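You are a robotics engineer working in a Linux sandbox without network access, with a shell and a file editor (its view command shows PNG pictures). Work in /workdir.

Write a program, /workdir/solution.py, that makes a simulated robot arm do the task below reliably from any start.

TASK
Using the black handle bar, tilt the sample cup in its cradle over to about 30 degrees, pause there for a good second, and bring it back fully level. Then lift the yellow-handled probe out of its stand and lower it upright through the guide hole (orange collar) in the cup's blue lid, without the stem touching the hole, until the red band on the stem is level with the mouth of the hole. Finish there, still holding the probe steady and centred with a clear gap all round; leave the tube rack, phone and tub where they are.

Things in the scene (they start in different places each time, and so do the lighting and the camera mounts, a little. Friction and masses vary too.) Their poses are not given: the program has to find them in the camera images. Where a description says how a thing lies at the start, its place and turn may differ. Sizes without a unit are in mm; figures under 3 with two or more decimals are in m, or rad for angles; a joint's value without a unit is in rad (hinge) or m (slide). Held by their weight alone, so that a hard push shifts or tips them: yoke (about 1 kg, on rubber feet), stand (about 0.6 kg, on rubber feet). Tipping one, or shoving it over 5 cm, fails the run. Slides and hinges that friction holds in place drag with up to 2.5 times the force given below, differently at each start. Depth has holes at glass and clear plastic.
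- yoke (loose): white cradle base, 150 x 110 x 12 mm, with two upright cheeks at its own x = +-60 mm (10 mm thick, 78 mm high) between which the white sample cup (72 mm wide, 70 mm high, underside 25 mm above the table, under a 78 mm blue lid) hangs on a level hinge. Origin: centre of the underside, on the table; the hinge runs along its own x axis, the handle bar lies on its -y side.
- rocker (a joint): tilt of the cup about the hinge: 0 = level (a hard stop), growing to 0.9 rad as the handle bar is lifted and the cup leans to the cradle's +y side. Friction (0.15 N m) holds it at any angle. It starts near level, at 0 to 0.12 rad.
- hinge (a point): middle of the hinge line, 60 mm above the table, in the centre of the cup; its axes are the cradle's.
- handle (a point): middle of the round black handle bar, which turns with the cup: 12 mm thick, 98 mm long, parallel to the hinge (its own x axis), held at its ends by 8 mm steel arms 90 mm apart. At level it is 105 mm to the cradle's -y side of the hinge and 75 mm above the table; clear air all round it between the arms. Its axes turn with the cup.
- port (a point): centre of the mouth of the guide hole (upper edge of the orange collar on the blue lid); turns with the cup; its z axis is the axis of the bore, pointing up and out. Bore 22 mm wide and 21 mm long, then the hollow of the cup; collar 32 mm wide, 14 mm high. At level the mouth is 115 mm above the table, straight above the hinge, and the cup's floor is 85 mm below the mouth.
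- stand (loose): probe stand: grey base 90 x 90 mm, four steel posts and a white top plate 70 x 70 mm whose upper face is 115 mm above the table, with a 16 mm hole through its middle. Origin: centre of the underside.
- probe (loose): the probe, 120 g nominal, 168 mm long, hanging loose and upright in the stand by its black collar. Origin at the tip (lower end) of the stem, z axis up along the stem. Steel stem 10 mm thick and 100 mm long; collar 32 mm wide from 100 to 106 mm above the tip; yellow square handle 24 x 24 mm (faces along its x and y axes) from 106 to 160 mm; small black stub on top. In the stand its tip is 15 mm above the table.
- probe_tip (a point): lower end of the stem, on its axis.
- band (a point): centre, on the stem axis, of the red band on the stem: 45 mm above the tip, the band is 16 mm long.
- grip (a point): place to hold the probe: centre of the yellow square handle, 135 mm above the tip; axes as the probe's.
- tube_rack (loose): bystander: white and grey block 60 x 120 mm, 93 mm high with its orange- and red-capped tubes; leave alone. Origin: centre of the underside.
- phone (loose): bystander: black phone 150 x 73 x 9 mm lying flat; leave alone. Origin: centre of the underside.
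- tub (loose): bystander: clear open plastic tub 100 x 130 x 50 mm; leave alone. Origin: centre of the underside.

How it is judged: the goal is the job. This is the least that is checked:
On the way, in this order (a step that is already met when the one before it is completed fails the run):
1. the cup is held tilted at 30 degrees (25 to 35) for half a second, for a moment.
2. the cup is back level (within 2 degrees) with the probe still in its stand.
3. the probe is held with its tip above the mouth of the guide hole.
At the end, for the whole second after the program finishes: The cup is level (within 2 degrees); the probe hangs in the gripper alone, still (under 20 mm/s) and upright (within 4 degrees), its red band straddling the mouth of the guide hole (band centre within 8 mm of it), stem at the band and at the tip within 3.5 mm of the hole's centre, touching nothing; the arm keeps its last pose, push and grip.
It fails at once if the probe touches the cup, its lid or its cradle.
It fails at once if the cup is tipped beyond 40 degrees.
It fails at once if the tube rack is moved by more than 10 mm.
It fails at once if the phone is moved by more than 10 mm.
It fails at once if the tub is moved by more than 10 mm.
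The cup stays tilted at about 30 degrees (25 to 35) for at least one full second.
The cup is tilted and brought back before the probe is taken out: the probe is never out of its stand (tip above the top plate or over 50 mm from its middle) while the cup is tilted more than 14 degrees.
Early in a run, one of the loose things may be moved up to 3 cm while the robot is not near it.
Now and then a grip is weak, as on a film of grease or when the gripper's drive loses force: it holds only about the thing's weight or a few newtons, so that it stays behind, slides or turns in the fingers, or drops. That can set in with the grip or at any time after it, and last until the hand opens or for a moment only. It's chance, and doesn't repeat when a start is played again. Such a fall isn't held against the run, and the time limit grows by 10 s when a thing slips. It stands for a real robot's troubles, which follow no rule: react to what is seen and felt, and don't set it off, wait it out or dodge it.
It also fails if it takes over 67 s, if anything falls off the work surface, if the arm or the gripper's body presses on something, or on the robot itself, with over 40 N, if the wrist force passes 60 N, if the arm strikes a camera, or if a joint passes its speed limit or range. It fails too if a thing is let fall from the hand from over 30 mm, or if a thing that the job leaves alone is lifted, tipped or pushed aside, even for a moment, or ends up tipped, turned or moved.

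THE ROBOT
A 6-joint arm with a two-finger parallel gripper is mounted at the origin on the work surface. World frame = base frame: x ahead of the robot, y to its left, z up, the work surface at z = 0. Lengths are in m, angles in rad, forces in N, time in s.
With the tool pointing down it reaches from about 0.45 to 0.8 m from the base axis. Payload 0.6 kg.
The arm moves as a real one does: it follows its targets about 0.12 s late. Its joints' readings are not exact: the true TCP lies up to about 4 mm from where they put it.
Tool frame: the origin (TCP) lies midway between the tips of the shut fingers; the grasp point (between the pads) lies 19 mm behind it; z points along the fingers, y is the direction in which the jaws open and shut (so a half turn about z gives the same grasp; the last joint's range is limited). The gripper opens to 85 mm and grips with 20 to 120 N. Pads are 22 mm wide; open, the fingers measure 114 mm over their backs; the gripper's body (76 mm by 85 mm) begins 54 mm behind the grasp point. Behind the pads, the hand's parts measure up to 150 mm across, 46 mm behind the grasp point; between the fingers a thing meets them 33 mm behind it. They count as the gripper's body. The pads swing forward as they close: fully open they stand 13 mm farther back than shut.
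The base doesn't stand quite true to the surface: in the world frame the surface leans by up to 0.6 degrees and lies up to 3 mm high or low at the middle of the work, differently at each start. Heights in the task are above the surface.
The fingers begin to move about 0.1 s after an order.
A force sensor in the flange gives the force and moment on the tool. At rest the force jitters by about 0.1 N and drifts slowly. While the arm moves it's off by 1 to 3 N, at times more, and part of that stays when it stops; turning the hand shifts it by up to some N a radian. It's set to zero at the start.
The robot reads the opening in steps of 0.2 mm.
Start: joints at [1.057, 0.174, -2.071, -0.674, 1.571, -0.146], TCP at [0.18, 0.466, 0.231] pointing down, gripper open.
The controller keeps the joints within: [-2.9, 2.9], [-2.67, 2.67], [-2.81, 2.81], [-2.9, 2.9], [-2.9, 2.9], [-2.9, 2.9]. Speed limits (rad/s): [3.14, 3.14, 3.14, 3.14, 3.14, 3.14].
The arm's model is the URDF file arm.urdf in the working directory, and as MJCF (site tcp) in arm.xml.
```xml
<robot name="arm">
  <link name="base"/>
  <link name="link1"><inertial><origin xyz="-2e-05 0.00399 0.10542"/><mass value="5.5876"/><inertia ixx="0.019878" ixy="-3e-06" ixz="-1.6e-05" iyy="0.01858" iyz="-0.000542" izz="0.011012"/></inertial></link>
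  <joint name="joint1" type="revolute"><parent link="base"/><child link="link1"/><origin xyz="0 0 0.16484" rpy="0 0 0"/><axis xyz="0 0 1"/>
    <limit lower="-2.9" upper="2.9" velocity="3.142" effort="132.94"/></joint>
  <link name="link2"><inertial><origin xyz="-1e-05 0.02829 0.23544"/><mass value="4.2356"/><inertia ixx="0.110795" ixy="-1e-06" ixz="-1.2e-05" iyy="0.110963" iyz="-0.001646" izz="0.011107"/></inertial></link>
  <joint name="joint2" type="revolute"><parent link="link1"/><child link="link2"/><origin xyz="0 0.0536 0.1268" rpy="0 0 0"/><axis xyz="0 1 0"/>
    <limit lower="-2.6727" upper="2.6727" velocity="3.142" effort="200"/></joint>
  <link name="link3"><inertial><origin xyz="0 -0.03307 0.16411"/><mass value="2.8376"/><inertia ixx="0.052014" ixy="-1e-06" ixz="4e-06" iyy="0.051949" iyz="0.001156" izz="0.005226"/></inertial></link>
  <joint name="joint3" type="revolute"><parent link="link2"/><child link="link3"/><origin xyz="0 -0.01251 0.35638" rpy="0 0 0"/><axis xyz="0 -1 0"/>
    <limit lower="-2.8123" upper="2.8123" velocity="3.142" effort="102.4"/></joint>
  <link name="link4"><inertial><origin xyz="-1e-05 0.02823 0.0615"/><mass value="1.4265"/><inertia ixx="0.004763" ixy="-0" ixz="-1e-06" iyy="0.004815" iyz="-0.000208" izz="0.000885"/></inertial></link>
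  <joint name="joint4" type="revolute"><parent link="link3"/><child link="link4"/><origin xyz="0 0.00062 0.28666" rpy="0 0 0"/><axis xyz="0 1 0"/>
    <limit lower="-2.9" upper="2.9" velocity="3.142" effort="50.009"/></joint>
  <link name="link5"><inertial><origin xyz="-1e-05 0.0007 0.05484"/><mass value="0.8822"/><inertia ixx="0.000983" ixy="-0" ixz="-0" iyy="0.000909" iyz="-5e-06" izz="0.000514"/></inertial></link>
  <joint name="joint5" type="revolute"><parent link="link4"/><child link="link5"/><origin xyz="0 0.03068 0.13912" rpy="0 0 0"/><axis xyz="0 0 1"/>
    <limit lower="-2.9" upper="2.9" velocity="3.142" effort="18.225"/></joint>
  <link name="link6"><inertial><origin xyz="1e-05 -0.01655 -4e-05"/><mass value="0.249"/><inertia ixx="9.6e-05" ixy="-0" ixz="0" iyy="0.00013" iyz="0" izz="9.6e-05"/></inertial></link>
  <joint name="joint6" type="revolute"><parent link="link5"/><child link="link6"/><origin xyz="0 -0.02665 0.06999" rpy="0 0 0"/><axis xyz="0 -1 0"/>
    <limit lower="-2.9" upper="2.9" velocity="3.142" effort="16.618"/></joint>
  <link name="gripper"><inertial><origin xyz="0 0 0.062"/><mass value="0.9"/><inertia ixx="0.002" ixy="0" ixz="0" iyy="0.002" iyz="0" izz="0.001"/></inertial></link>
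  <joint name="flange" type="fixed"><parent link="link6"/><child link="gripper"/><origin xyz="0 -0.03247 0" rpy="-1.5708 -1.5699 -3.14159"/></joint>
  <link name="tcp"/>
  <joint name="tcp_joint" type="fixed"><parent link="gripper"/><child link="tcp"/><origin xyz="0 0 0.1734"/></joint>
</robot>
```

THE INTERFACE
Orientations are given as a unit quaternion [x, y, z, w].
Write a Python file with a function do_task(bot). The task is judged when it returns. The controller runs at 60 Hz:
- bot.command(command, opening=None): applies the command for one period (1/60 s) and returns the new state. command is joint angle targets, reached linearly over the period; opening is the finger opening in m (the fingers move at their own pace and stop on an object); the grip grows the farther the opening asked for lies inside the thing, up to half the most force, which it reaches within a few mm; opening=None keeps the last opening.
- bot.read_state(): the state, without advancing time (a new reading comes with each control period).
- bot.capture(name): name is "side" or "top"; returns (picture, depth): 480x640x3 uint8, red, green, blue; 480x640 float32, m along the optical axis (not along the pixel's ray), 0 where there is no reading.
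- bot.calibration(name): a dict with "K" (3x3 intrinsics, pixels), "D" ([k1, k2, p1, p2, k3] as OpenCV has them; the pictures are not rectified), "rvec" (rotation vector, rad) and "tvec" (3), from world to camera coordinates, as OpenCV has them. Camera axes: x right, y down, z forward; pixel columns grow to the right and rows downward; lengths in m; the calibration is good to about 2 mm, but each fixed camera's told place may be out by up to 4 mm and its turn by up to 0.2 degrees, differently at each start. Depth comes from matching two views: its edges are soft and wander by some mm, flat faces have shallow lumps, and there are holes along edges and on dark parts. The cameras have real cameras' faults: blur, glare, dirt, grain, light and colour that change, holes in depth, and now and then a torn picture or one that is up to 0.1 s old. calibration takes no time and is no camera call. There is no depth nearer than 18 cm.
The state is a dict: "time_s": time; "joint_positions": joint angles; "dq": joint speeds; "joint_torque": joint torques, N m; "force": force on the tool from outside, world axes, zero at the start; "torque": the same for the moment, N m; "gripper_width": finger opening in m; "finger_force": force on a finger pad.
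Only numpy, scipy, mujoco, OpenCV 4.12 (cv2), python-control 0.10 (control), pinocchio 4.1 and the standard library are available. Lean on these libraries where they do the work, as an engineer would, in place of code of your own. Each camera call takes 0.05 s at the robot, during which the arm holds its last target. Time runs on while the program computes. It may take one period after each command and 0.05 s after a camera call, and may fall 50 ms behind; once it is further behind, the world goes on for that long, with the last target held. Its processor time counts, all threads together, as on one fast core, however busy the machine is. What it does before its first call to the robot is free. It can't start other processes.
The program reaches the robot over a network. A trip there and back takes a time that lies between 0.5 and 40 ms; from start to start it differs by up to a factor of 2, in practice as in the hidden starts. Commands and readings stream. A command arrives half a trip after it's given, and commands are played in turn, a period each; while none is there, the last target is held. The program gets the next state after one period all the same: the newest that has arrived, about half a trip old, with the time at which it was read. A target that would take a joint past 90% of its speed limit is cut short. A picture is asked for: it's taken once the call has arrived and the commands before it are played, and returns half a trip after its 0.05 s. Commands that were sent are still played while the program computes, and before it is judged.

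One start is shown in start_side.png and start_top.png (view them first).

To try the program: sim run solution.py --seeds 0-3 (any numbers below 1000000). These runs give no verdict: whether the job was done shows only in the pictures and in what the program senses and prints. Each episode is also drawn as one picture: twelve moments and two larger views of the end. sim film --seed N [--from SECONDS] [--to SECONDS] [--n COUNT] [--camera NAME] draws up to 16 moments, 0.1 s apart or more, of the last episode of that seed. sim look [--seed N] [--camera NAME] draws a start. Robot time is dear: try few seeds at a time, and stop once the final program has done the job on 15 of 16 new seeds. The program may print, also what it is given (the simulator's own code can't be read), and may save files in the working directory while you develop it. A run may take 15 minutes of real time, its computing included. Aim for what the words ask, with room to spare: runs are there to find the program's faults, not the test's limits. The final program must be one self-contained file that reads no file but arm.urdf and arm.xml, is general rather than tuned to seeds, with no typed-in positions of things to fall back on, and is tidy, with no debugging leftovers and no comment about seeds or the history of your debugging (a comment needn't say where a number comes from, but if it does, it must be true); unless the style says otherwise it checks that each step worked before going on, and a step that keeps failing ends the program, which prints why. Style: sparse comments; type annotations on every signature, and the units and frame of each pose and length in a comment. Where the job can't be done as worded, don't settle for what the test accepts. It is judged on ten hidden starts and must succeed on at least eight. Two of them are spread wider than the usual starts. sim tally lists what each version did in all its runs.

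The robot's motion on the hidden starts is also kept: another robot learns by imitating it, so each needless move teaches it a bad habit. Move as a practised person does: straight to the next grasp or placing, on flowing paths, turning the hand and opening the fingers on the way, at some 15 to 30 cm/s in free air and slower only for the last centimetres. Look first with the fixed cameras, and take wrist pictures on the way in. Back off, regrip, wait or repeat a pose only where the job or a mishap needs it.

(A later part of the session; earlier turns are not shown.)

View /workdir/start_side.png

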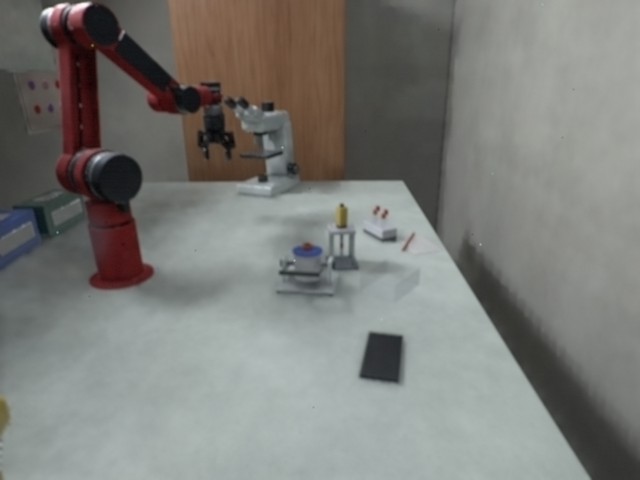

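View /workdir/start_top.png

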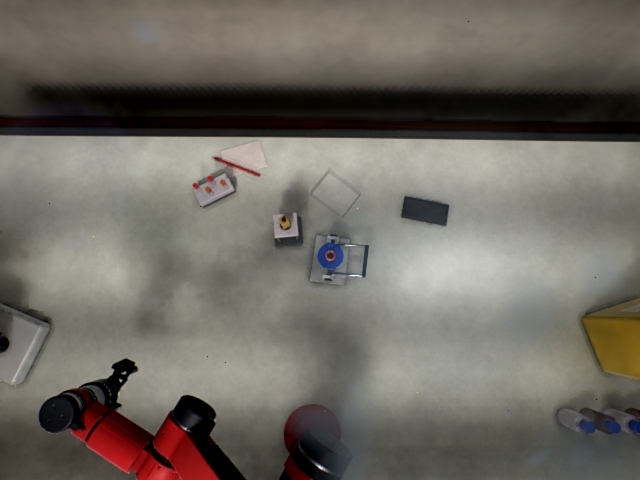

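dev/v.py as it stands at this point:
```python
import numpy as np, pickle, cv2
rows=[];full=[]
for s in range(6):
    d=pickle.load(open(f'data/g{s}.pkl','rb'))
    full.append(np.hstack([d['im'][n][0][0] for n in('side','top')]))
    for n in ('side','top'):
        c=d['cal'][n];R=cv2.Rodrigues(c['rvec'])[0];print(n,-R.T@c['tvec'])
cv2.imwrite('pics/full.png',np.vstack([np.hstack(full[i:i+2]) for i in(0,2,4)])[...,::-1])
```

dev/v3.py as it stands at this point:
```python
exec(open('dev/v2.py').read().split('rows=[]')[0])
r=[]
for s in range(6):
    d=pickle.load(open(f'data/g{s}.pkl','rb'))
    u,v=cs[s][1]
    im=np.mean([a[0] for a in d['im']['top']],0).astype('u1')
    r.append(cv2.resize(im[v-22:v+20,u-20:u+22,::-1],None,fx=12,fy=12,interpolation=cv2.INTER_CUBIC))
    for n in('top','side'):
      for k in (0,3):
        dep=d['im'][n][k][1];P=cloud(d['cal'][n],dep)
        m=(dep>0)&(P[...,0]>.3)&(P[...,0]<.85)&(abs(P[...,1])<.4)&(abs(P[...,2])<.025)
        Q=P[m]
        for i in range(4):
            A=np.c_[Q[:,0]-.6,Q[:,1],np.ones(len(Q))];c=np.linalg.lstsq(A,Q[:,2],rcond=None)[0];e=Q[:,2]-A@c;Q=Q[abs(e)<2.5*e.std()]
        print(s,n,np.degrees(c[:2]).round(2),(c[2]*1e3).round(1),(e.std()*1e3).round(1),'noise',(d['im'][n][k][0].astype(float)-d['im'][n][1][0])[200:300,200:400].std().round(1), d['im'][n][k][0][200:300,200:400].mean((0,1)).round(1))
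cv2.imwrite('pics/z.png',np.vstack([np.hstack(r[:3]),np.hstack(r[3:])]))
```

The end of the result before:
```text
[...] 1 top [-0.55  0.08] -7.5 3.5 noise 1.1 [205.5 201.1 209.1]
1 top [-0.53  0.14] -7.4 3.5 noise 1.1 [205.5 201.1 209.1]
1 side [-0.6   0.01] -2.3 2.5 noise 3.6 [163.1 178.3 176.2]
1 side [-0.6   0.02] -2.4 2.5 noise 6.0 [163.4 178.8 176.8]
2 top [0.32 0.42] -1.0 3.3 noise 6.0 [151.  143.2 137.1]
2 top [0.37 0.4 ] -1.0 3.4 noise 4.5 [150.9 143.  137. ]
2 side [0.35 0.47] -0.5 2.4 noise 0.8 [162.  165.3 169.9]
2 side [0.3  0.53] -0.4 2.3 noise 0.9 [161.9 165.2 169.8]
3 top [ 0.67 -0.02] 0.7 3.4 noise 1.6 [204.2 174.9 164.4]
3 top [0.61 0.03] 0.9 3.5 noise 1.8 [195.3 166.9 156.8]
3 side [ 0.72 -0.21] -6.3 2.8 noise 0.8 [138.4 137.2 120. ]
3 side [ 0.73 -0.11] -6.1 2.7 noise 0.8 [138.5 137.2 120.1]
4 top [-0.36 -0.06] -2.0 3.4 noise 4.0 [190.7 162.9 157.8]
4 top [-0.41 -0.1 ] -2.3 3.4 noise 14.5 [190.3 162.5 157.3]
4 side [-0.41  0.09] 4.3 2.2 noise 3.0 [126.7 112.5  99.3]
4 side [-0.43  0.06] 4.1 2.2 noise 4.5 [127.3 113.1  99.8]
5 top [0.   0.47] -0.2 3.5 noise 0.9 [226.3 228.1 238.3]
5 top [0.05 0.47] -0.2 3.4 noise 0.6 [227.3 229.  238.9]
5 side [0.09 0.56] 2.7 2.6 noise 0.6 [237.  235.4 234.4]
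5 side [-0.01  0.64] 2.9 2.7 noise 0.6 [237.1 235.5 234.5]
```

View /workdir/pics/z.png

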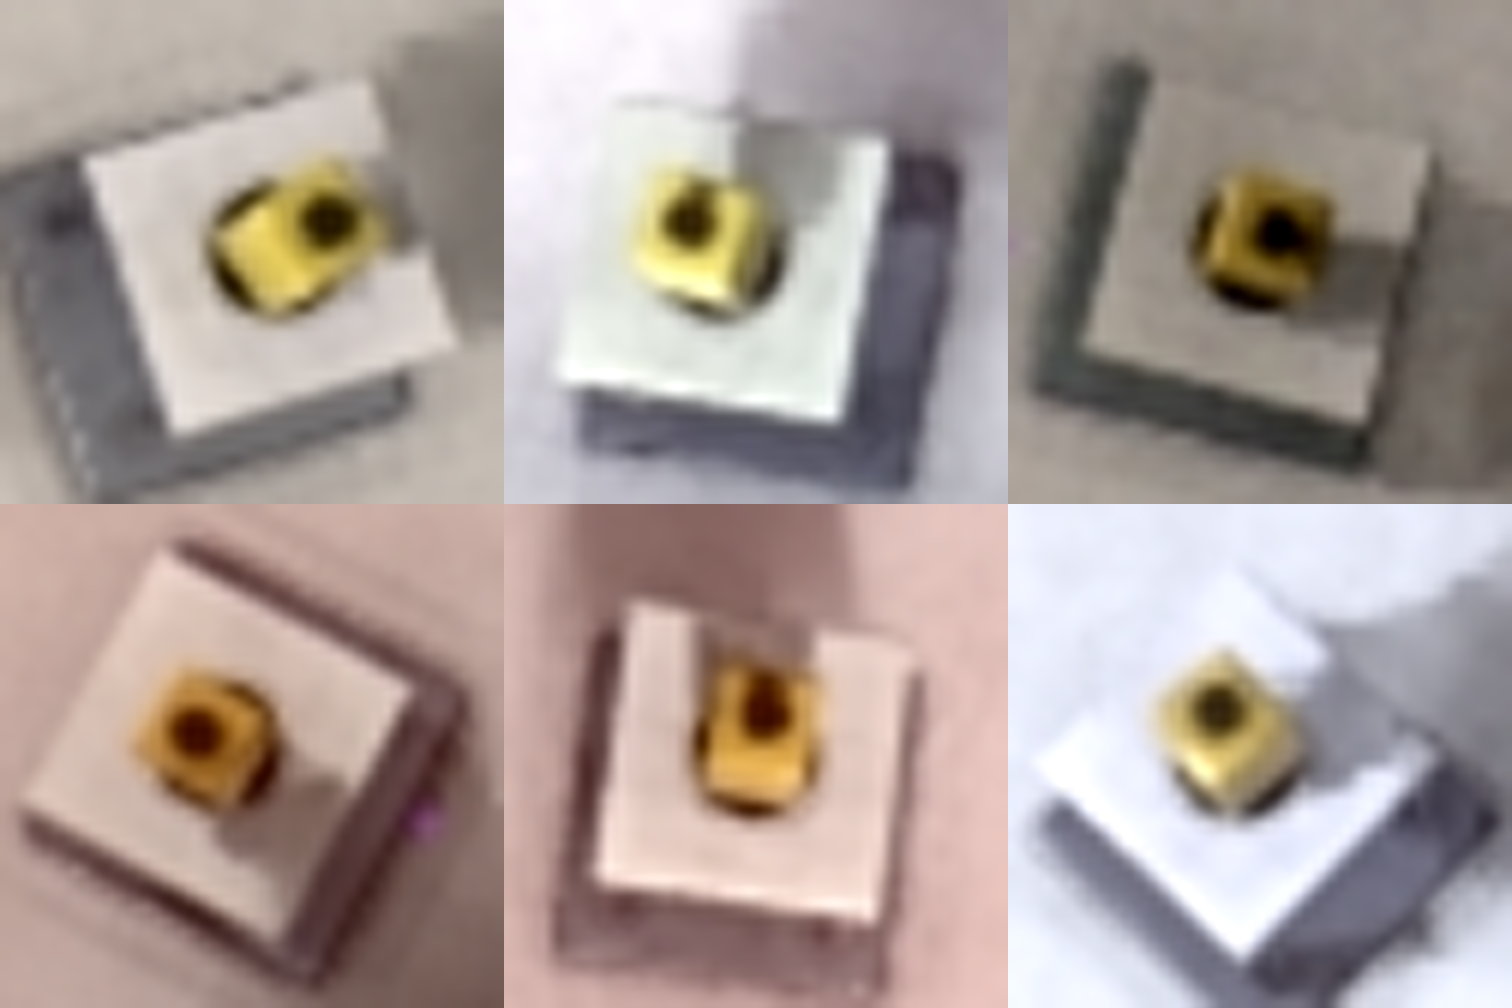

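```bash
cd /workdir; cat > dev/p1.py <<'E'
"""Tilt the sample cup and level it again, then hold the probe centred in its guide hole.

Lengths are in m, angles in rad, forces in N and times in s. Positions and rotations are in the
world (base) frame unless a comment names another one.
"""
from __future__ import annotations

from collections import deque
from dataclasses import dataclass, replace
from typing import Any, Callable, Sequence

import cv2
import mujoco
import numpy as np
from scipy.optimize import least_squares
from scipy.spatial.transform import Rotation

Array = np.ndarray
X, Y, Z = np.eye(3)

# Cup frame (origin at the hinge, turning with the cup), m.
BAR = np.array([0.0, -0.105, 0.015])
PORT = np.array([0.0, 0.0, 0.055])
LID_TOP = 0.041
# Above the table, m.
HINGE_HEIGHT = 0.060
PARKED_TIP_HEIGHT = 0.015
RIM_HEIGHT = 0.115  # both the stand's top plate and the mouth of the guide hole
# Probe frame (origin at the tip, z up the stem), m.
BAND = 0.045 * Z
GRIP = 0.135 * Z


class TaskError(Exception):
    """A step failed and cannot be recovered."""


def turn(axis: Array, angle: float = 1.0) -> Array:
    """Rotation matrix of the rotation vector axis * angle (rad)."""
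    return cv2.Rodrigues(np.asarray(axis, float) * angle)[0]


def unit(vector: Array) -> Array:
    return vector / np.linalg.norm(vector)


@dataclass(frozen=True)
class Pose:
    p: Array  # origin in the parent frame, m
    R: Array  # axes in the parent frame

    def at(self, points: Array) -> Array:
        """Points in this frame (m) as points in the parent frame (m)."""
        return points @ self.R.T + self.p

    def inverse(self) -> Pose:
        return Pose(-self.R.T @ self.p, self.R.T)

    def moved(self, step: Array) -> Pose:
        """This pose shifted by step (parent frame, m)."""
        return Pose(self.p + step, self.R)

    def __matmul__(self, other: Pose) -> Pose:
        return Pose(self.at(other.p), self.R @ other.R)


@dataclass(frozen=True)
class Cup:
    hinge: Pose  # middle of the hinge with the cradle's axes, world, m
    tilt: float  # rad

    def pose(self, tilt: float | None = None) -> Pose:
        """The cup frame (world, m) at its own or the given tilt (rad)."""
        return Pose(self.hinge.p, self.hinge.R @ turn(-X, self.tilt if tilt is None else tilt))


def slid(pose: Pose, dx: float, dy: float, spin: float = 0.0) -> Pose:
    """The pose shifted along its own x and y (m) and spun about its own z (rad)."""
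    return pose @ Pose(np.array([dx, dy, 0.0]), turn(Z, spin))


# ---------------------------------------------------------------- shapes

def prism(radius: float, *levels: float, sides: int = 20) -> Array:
    """Corners of a regular prism about z with a ring at each level (own frame, m)."""
    angles = (np.arange(sides) + 0.5) * 2 * np.pi / sides
    return np.array([[radius * np.cos(a), radius * np.sin(a), z] for z in levels for a in angles])


# Convex parts of one colour each, in painting order; cup frame, m.
LID_PARTS = [prism(0.039, 0.035, LID_TOP, sides=32), prism(0.039, LID_TOP, sides=32),
             prism(0.016, LID_TOP, PORT[2]), prism(0.016, PORT[2]), prism(0.011, PORT[2])]
BAR_PARTS = [prism(0.006, -0.049, 0.049, sides=12)[:, ::-1] + BAR]
# Probe frame, m.
STEM_PARTS = [prism(0.005, 0.0, 0.100, sides=12), prism(0.0052, 0.037, 0.053, sides=12)]
HEAD_PARTS = [prism(0.016, 0.100, 0.106), prism(0.017, 0.106, 0.160, sides=4),
              prism(0.017, 0.160, sides=4), prism(0.006, 0.160, 0.168, sides=12)]


# ---------------------------------------------------------------- cameras

class Camera:
    def __init__(self, name: str, calibration: dict[str, Array], blur: float) -> None:
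        self.name = name
        self.K, self.D = np.asarray(calibration["K"], float), np.asarray(calibration["D"], float)
        # Camera frame in the world, m.
        self.pose = Pose(np.asarray(calibration["tvec"], float), turn(calibration["rvec"])).inverse()
        self.blur = blur  # px

    def project(self, points: Array) -> Array:
        """Pixels of world points (m)."""
        local = (np.atleast_2d(points) - self.pose.p) @ self.pose.R
        return cv2.projectPoints(local, np.zeros(3), np.zeros(3), self.K, self.D)[0][:, 0]

    def rays(self, pixels: Array) -> Array:
        """World directions through the pixels, scaled to a depth of 1 m."""
        flat = cv2.undistortPoints(np.asarray(pixels, float).reshape(-1, 1, 2), self.K, self.D)[:, 0]
        return np.c_[flat, np.ones(len(flat))] @ self.pose.R.T

    def hit(self, pixel: Array, table: Pose, height: float) -> Array:
        """World point (m) seen at the pixel that lies height (m) above the table."""
        ray, up = self.rays(pixel)[0], table.R[:, 2]
        return self.pose.p + ray * (height + (table.p - self.pose.p) @ up) / (ray @ up)


class View:
    """A few frames of one camera, merged and white-balanced on the table."""

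    def __init__(self, camera: Camera, frames: Sequence[tuple[Array, Array]]) -> None:
        self.camera = camera
        rgb = self.merge([picture for picture, _ in frames])
        self.depth = self.merge([depth for _, depth in frames[:3]])  # along the optical axis, m
        pixels = np.mgrid[0:rgb.shape[1]:5, 0:rgb.shape[0]:5].reshape(2, -1).T
        pixels, points = self.points(pixels)
        on_table = in_reach(points) & (np.abs(points[:, 2]) < 0.02)
        self.table_points = points[on_table]  # world, m
        if len(self.table_points) < 50:
            raise TaskError(f"the {camera.name} camera does not see the table")
        white = np.median(rgb[pixels[on_table, 1], pixels[on_table, 0]], axis=0)
        self.rgb = cv2.transform(rgb, np.diag(1 / white))

    @staticmethod
    def merge(images: Sequence[Array]) -> Array:
        """Mean without each pixel's extremes, which drops a torn frame."""
        stack = np.array(images)
        total = stack.sum(0, dtype=np.float32)
        if len(stack) < 3:
            return total / len(stack)
        return (total - stack.max(0) - stack.min(0)) / (len(stack) - 2)

    def points(self, pixels: Array) -> tuple[Array, Array]:
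        """The pixels that have a depth, and their world points (m)."""
        depth = self.depth[pixels[:, 1], pixels[:, 0]]
        points = self.camera.pose.p + self.camera.rays(pixels) * depth[:, None]
        return pixels[depth > 0.1], points[depth > 0.1]

    def blobs(self, colour: str) -> list[tuple[Array, Array]]:
        """Pixels and median world point (m) of each blue or yellow patch in reach, largest first."""
        r, g, b = cv2.split(self.rgb)
        if colour == "blue":
            mask = b - np.maximum(r, g) > 0.04 + 0.12 * b
        else:
            mask = (np.minimum(r, g) - b > 0.05 + 0.2 * g) & (g - b > 0.8 * (r - g))
        count, labels, stats, _ = cv2.connectedComponentsWithStats(mask.astype(np.uint8))
        found = []
        for label in sorted(range(1, count), key=lambda i: -stats[i, 4])[:25]:
            left, top, width, height, area = stats[label]
            if 15 <= area <= 2000:
                pixels = np.argwhere(labels[top:top + height, left:left + width] == label)[:, ::-1] + (left, top)
                points = self.points(pixels)[1]
                if len(points) >= 3 and in_reach(np.median(points, axis=0)):
                    found.append((pixels, np.median(points, axis=0)))
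        return found


def in_reach(points: Array) -> Array:
    """Whether world points (m) lie in or near the arm's working ring, ahead of the base."""
    radius = np.hypot(points[..., 0], points[..., 1])
    return (radius > 0.33) & (radius < 0.88) & (points[..., 0] > 0.25)


class Patch:
    """The pixels round an object in one view, to be compared with a drawing of its parts."""

    def __init__(self, view: View, parts: Sequence[Array], pose: Pose, grey_weight: float) -> None:
        self.camera = view.camera
        self.corners = np.vstack(parts)  # object frame, m
        self.splits = np.cumsum([len(part) for part in parts])[:-1]
        outline = self.camera.project(pose.at(self.corners))
        size = np.array(view.depth.shape[::-1])
        low = np.clip(outline.min(0).astype(int) - 7, 0, size - 2)
        high = np.clip(outline.max(0).astype(int) + 9, low + 2, size)
        window = np.s_[low[1]:high[1], low[0]:high[0]]
        rows, columns = np.mgrid[window]
        self.shape = rows.shape
        self.grid = np.array([columns.ravel(), rows.ravel()], np.float32)

        body = self.draw(pose).sum(2) > 0.3
        near = cv2.dilate(body.astype(np.uint8), cv2.getStructuringElement(cv2.MORPH_ELLIPSE, (7, 7))) > 0
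        nearest = self.camera.pose.inverse().at(pose.at(self.corners))[:, 2].min()
        in_front = (view.depth[window] > 0.1) & (view.depth[window] < nearest - 0.05)
        self.used = near & (cv2.dilate(in_front.astype(np.uint8), np.ones((5, 5), np.uint8)) == 0)
        self.visible = (self.used & body).sum() / max(body.sum(), 1)
        channels = np.array([np.full(3, grey_weight / 3), [0.7, -0.7, 0.0], [0.4, 0.4, -0.8]])
        self.seen = view.rgb[window][self.used] @ channels.T
        ramps = (self.grid.T[self.used.ravel()] - outline.mean(0)) / 30
        self.backdrop = np.c_[np.ones(len(ramps)), ramps]

    def draw(self, pose: Pose) -> Array:
        """Each part's share of each pixel with the object at pose (world, m)."""
        pixels = self.camera.project(pose.at(self.corners)).astype(np.float32)
        free, layers = np.ones(self.grid.shape[1], np.float32), []
        for corners in reversed(np.split(pixels, self.splits)):
            hull = cv2.convexHull(corners)[:, 0]
            edges = np.concatenate([hull[1:], hull[:1]]) - hull
            normals = edges[:, ::-1] * np.float32([1, -1]) / (np.hypot(*edges.T)[:, None] + 1e-9)
            outside = (normals @ self.grid - (normals * hull).sum(1)[:, None]).max(0)
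            layer = free * np.clip(0.5 - outside, 0, 1)
            free = free - layer
            layers.append(cv2.GaussianBlur(layer.reshape(self.shape), (0, 0), self.camera.blur))
        return np.dstack(layers[::-1])

    def unexplained(self, basis: Array) -> Array:
        colours = np.linalg.solve(basis.T @ basis + 1e-3 * np.eye(basis.shape[1]), basis.T @ self.seen)
        return (self.seen - basis @ colours).ravel()

    def misfit(self, pose: Pose) -> Array:
        """Picture minus drawing at pose (world, m), each part in the colour that suits best."""
        return self.unexplained(np.c_[self.draw(pose)[self.used], self.backdrop])

    def match(self, pose: Pose) -> float:
        """Share of the patch's contrast that the object at pose (world, m) explains."""
        if self.visible < 0.3:
            return 0.0
        return float(1 - np.sum(self.misfit(pose) ** 2) / (np.sum(self.unexplained(self.backdrop) ** 2) + 1e-9))


# A view, the parts to look for, their pose (world, m) for given parameters, the weight of brightness.
Sighting = tuple[View, Sequence[Array], Callable[[Array], Pose], float]


def fit(sightings: Sequence[Sighting], spread: Sequence[float], rounds: int = 2) -> tuple[Array, list[float]]:
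    """Parameters (zero expected, give or take spread) that best explain the sightings, and each one's match."""
    scale, x = np.array(spread), np.zeros(len(spread))
    for _ in range(rounds):
        patches = [(Patch(view, parts, place(x * scale), grey), place) for view, parts, place, grey in sightings]

        def residuals(trial: Array) -> Array:
            misfits = [patch.misfit(place(trial * scale)) / 0.08 for patch, place in patches if patch.visible >= 0.3]
            return np.concatenate([m / (1 + m * m) ** 0.25 for m in misfits] + [trial])

        def jacobian(trial: Array) -> Array:
            return approx_fprime(trial, residuals, 0.01).reshape(-1, len(trial))

        start = x
        x = start + least_squares(lambda step: residuals(start + step), np.zeros(len(x)),
                                  lambda step: jacobian(start + step), ftol=2e-3, max_nfev=8).x
    return x * scale, [patch.match(place(x * scale)) for patch, place in patches]


# ---------------------------------------------------------------- finding things

def find_table(views: Sequence[View]) -> Pose:
    """A frame on the work surface with z along its normal (world, m)."""
    middle = np.array([0.62, 0.0, 0.0])  # of the arm's reach, world, m
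    planes = []
    for view in views:
        points = view.table_points - middle
        basis = np.c_[points[:, :2], np.ones(len(points))]
        keep = np.ones(len(points), bool)
        for _ in range(3):
            plane = np.linalg.lstsq(basis[keep], points[keep, 2], rcond=None)[0]
            keep = np.abs(basis @ plane - points[:, 2]) < 0.007
        planes.append(plane)
    slope_x, slope_y, height = np.mean(planes, axis=0)
    # Depth is biased by more than the surface can be off, so its height counts only in part.
    return Pose(middle + 0.35 * height * Z, turn(np.array([slope_y, -slope_x, 0.0])))


def spot_lid(view: View, table: Pose) -> Array | None:
    """Rough centre of the lid's top (world, m)."""
    height = HINGE_HEIGHT + LID_TOP
    for pixels, point in view.blobs("blue"):
        if len(pixels) > 40 and abs(point[2] - height) < 0.03:
            return view.camera.hit((pixels.min(0) + pixels.max(0)) / 2, table, height)
    return None


def find_cup(top: View, table: Pose) -> Cup | None:
    """The cup, roughly: the blue lid, and the direction in which a dark bar lies beside it."""
    lid = spot_lid(top, table)
    if lid is None:
        return None
    grey = top.rgb.mean(2)
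    line = BAR + np.outer(np.linspace(-0.042, 0.042, 15), X)
    strips = np.vstack([line - 0.012 * Y, line, line + 0.012 * Y])

    def bar_contrast(cup: Cup) -> float:
        pixels = top.camera.project(cup.pose().at(strips)).astype(np.float32)
        outer, bar, inner = cv2.remap(grey, pixels[None], None, cv2.INTER_LINEAR).reshape(3, -1)
        return float(np.mean((np.minimum(outer, inner) - bar) / (np.minimum(outer, inner) + bar + 0.1)))

    cups = []
    for yaw in np.radians(np.arange(0, 360, 3)):
        cup = Cup(Pose(lid, table.R @ turn(Z, yaw)), 0.06)
        cups.append(replace(cup, hinge=cup.hinge.moved(lid - cup.pose().at(LID_TOP * Z))))
    return max(cups, key=bar_contrast)


def cup_sightings(view: View, place: Callable[[Array], Pose]) -> list[Sighting]:
    return [(view, LID_PARTS, place, 0.25), (view, BAR_PARTS, place, 0.7)]


def register(top: View, side: View, guess: Cup, table: Pose) -> Cup | None:
    """Fit the cup in both views and shift the cameras so that they agree about it."""
    def cup_at(x: Array) -> Cup:
        return Cup(slid(guess.hinge, *x[:3]), guess.tilt + x[3])

    x, _ = fit(cup_sightings(top, lambda x: cup_at(x).pose()), [0.01, 0.01, 0.1, 0.02], rounds=1)
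    guess = cup_at(x)
    across = unit(np.cross(guess.hinge.p - side.camera.pose.p, Z))
    x, matches = fit(cup_sightings(top, lambda x: cup_at(x).pose())
                     + cup_sightings(side, lambda x: cup_at(x).pose().moved(x[4] * across + x[5] * Z)),
                     [0.01, 0.01, 0.1, 0.1, 0.01, 0.01])
    print('DBG register', x.round(4), np.round(matches, 2))
    if min(matches[:3]) < 0.5:
        return None
    side.camera.pose = side.camera.pose.moved(-x[4] / 2 * across - x[5] * Z)
    top.camera.pose = top.camera.pose.moved(x[4] / 2 * across)
    return Cup(cup_at(x).hinge.moved(x[4] / 2 * across), cup_at(x).tilt)


def find_parked_probe(top: View, table: Pose) -> Pose | None:
    """The probe's pose in its stand (world, m)."""
    for pixels, point in top.blobs("yellow"):
        if not 0.115 < point[2] < 0.2:
            continue
        height = PARKED_TIP_HEIGHT + GRIP[2]
        guess = Pose(top.camera.hit(pixels.mean(0), table, height) - table.R @ GRIP, table.R)
        x, _ = fit([(top, HEAD_PARTS, lambda x: slid(guess, *x), 0.35)], [0.01, 0.01], rounds=1)
        patch = Patch(top, HEAD_PARTS, slid(guess, *x), 0.35)
        guess = max((slid(guess, *x, spin) for spin in np.radians(np.arange(-45, 45, 10))), key=patch.match)
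        x, (match,) = fit([(top, HEAD_PARTS, lambda x: slid(guess, *x), 0.35)], [0.01, 0.01, 0.5], rounds=1)
        print('DBG probe', x.round(4), round(match, 2))
        if match > 0.6:
            return slid(guess, *x)
    return None
E
sed -i 's/import least_squares/import approx_fprime, least_squares/' dev/p1.py
cat > dev/t1.py <<'E'
import os;os.environ['OMP_NUM_THREADS']=os.environ['OPENBLAS_NUM_THREADS']='1'
import sys,pickle,time;sys.path.insert(0,'dev')
from p1 import *
def show(view,items,c,h=32,z=6):
    u,v=view.camera.project(c)[0].astype(int)
    im=cv2.resize(np.clip(view.rgb[v-h:v+h,u-h:u+h,::-1]*190,0,255).astype('u1'),None,fx=z,fy=z,interpolation=cv2.INTER_CUBIC)
    for parts,pose in items:
        for p in parts:
            px=(view.camera.project(pose.at(p))-(u-h,v-h)+.5)*z-.5
            cv2.polylines(im,[cv2.convexHull((px*16).astype('i4'))],True,(0,255,0),1,cv2.LINE_AA,4)
    return im
if __name__=='__main__':
  rows=[]
  for s in range(6):
    d=pickle.load(open(f'data/g{s}.pkl','rb'));t=time.process_time()
    top,side=[View(Camera(n,d['cal'][n],b),d['im'][n][:3]) for n,b in(('top',.6),('side',1.1))]
    t1=time.process_time()
    T=find_table([top,side]);c=register(top,side,find_cup(top,T),T);t2=time.process_time();p=find_parked_probe(top,T)
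    print(s,c.hinge.p,c.tilt,p.p,np.round([t1-t,t2-t1,time.process_time()-t2],3))
    print('  side probe',fit([(side,HEAD_PARTS,lambda x:p.moved(np.r_[x,0]),.35)],[.01,.02]))
    for v in(top,side):
        o=[];b0=v.camera.blur
        for b in(.4,.6,.8,1,1.2,1.4,1.7):
            v.camera.blur=b;o.append([Patch(v,P,c.pose(),g).match(c.pose()) for P,g in((LID_PARTS,.25),(BAR_PARTS,.7))])
        v.camera.blur=b0;print('  ',np.array(o).T.round(3).tolist())
    it=[(LID_PARTS+BAR_PARTS,c.pose()),(HEAD_PARTS+STEM_PARTS[:0],p)]
    rows.append(np.vstack([show(top,it,c.pose().at(BAR*.4)),show(side,it,c.pose().at(BAR*.4)),show(top,it,p.at(GRIP),16,12),show(side,it+[(STEM_PARTS,p)],p.at(GRIP*.7))]))
  cv2.imwrite('pics/z.png',np.hstack(rows))
E
python dev/t1.py
```

View /workdir/pics/z.png

```text
DBG register [ 0.0001  0.0006  0.0004 -0.0161 -0.0038  0.0008] [0.9  0.75 0.88 0.51]
DBG probe [ 0.0001 -0.0003 -0.01  ] 0.91
0 [0.51944378 0.12166684 0.06180149] 0.005759403932973868 [ 0.50033143 -0.24229137  0.01413816] [0.056 0.185 0.052]
  side probe (array([-0.00012912,  0.00519368]), [0.7868372792559795])
   [[0.864, 0.903, 0.922, 0.932, 0.936, 0.937, 0.933], [0.752, 0.75, 0.738, 0.726, 0.713, 0.694, 0.669]]
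   [[0.793, 0.833, 0.858, 0.877, 0.892, 0.902, 0.912], [0.496, 0.522, 0.52, 0.521, 0.51, 0.494, 0.47]]
DBG register [-0.0001 -0.      0.002   0.0015  0.0039 -0.0038] [0.94 0.92 0.87 0.7 ]
DBG probe [-0.0001  0.      0.0042] 0.87
1 [ 0.55092744 -0.15026617  0.05869793] 0.08458717220906756 [0.50397268 0.12181759 0.01447538] [0.04  0.297 0.042]
  side probe (array([0.0002486 , 0.00326161]), [0.864722689079781])
   [[0.902, 0.941, 0.96, 0.97, 0.975, 0.976, 0.972], [0.92, 0.919, 0.904, 0.886, 0.863, 0.839, 0.796]]
   [[0.773, 0.811, 0.836, 0.855, 0.87, 0.882, 0.897], [0.637, 0.668, 0.689, 0.694, 0.697, 0.698, 0.685]]
DBG register [ 0.     -0.0009 -0.0038  0.0249 -0.0044 -0.0007] [0.92 0.64 0.83 0.6 ]
DBG probe [-0.0001 -0.0001 -0.0096] 0.84
2 [0.56796154 0.20240222 0.06120716] 0.08609265694631851 [ 0.44042149 -0.07327303  0.01320166] [0.03  0.229 0.041]
  side probe (array([0.00018651, 0.00169426]), [0.9085252155601009])
   [[0.881, 0.92, 0.938, 0.948, 0.951, 0.949, 0.942], [0.638, 0.643, 0.637, 0.627, 0.618, 0.606, 0.582]]
   [[0.734, 0.778, 0.806, 0.828, 0.838, 0.851, 0.862], [0.559, 0.588, 0.599, 0.601, 0.596, 0.586, 0.569]]
DBG register [ 0.0001  0.0001 -0.0021  0.0209  0.0005 -0.0042] [0.9  0.91 0.9  0.56]
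DBG probe [-0.0002  0.0002  0.0506] 0.93
3 [ 0.57156262 -0.25671447  0.05871095] 0.07750257597684135 [0.43771915 0.06321878 0.01229796] [0.045 0.369 0.047]
  side probe (array([0.00071201, 0.00177471]), [0.9264046061009488])
   [[0.865, 0.904, 0.923, 0.935, 0.94, 0.94, 0.936], [0.922, 0.914, 0.892, 0.868, 0.846, 0.821, 0.785]]
   [[0.816, 0.85, 0.872, 0.889, 0.903, 0.915, 0.928], [0.529, 0.553, 0.561, 0.567, 0.568, 0.566, 0.569]]
DBG register [ 0.0001 -0.0013  0.0009  0.0306  0.0006  0.0027] [0.91 0.92 0.92 0.54]
DBG probe [ 0.      0.0001 -0.0108] 0.89
4 [0.47896711 0.28341303 0.06126186] 0.09147519381251337 [ 0.54045769 -0.08244018  0.01587981] [0.041 0.291 0.029]
  side probe (array([-0.00132889,  0.00391622]), [0.8095450820749817])
   [[0.873, 0.907, 0.924, 0.933, 0.935, 0.934, 0.927], [0.918, 0.918, 0.899, 0.878, 0.854, 0.826, 0.78]]
   [[0.834, 0.874, 0.897, 0.913, 0.922, 0.929, 0.934], [0.508, 0.53, 0.543, 0.545, 0.544, 0.534, 0.525]]
DBG register [-0.0001 -0.     -0.0022  0.0045  0.     -0.0006] [0.94 0.92 0.88 0.53]
DBG probe [-0.0006  0.0002 -0.0684] 0.88
5 [ 0.4479913  -0.25731514  0.05786935] 0.11339544028731434 [0.57353554 0.07932714 0.01626549] [0.042 0.215 0.067]
  side probe (array([-0.00129687,  0.00901443]), [0.8763318070328437])
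   [[0.901, 0.939, 0.958, 0.968, 0.972, 0.972, 0.967], [0.919, 0.915, 0.898, 0.878, 0.858, 0.836, 0.797]]
   [[0.801, 0.836, 0.858, 0.876, 0.89, 0.902, 0.915], [0.497, 0.524, 0.535, 0.535, 0.53, 0.524, 0.503]]
```

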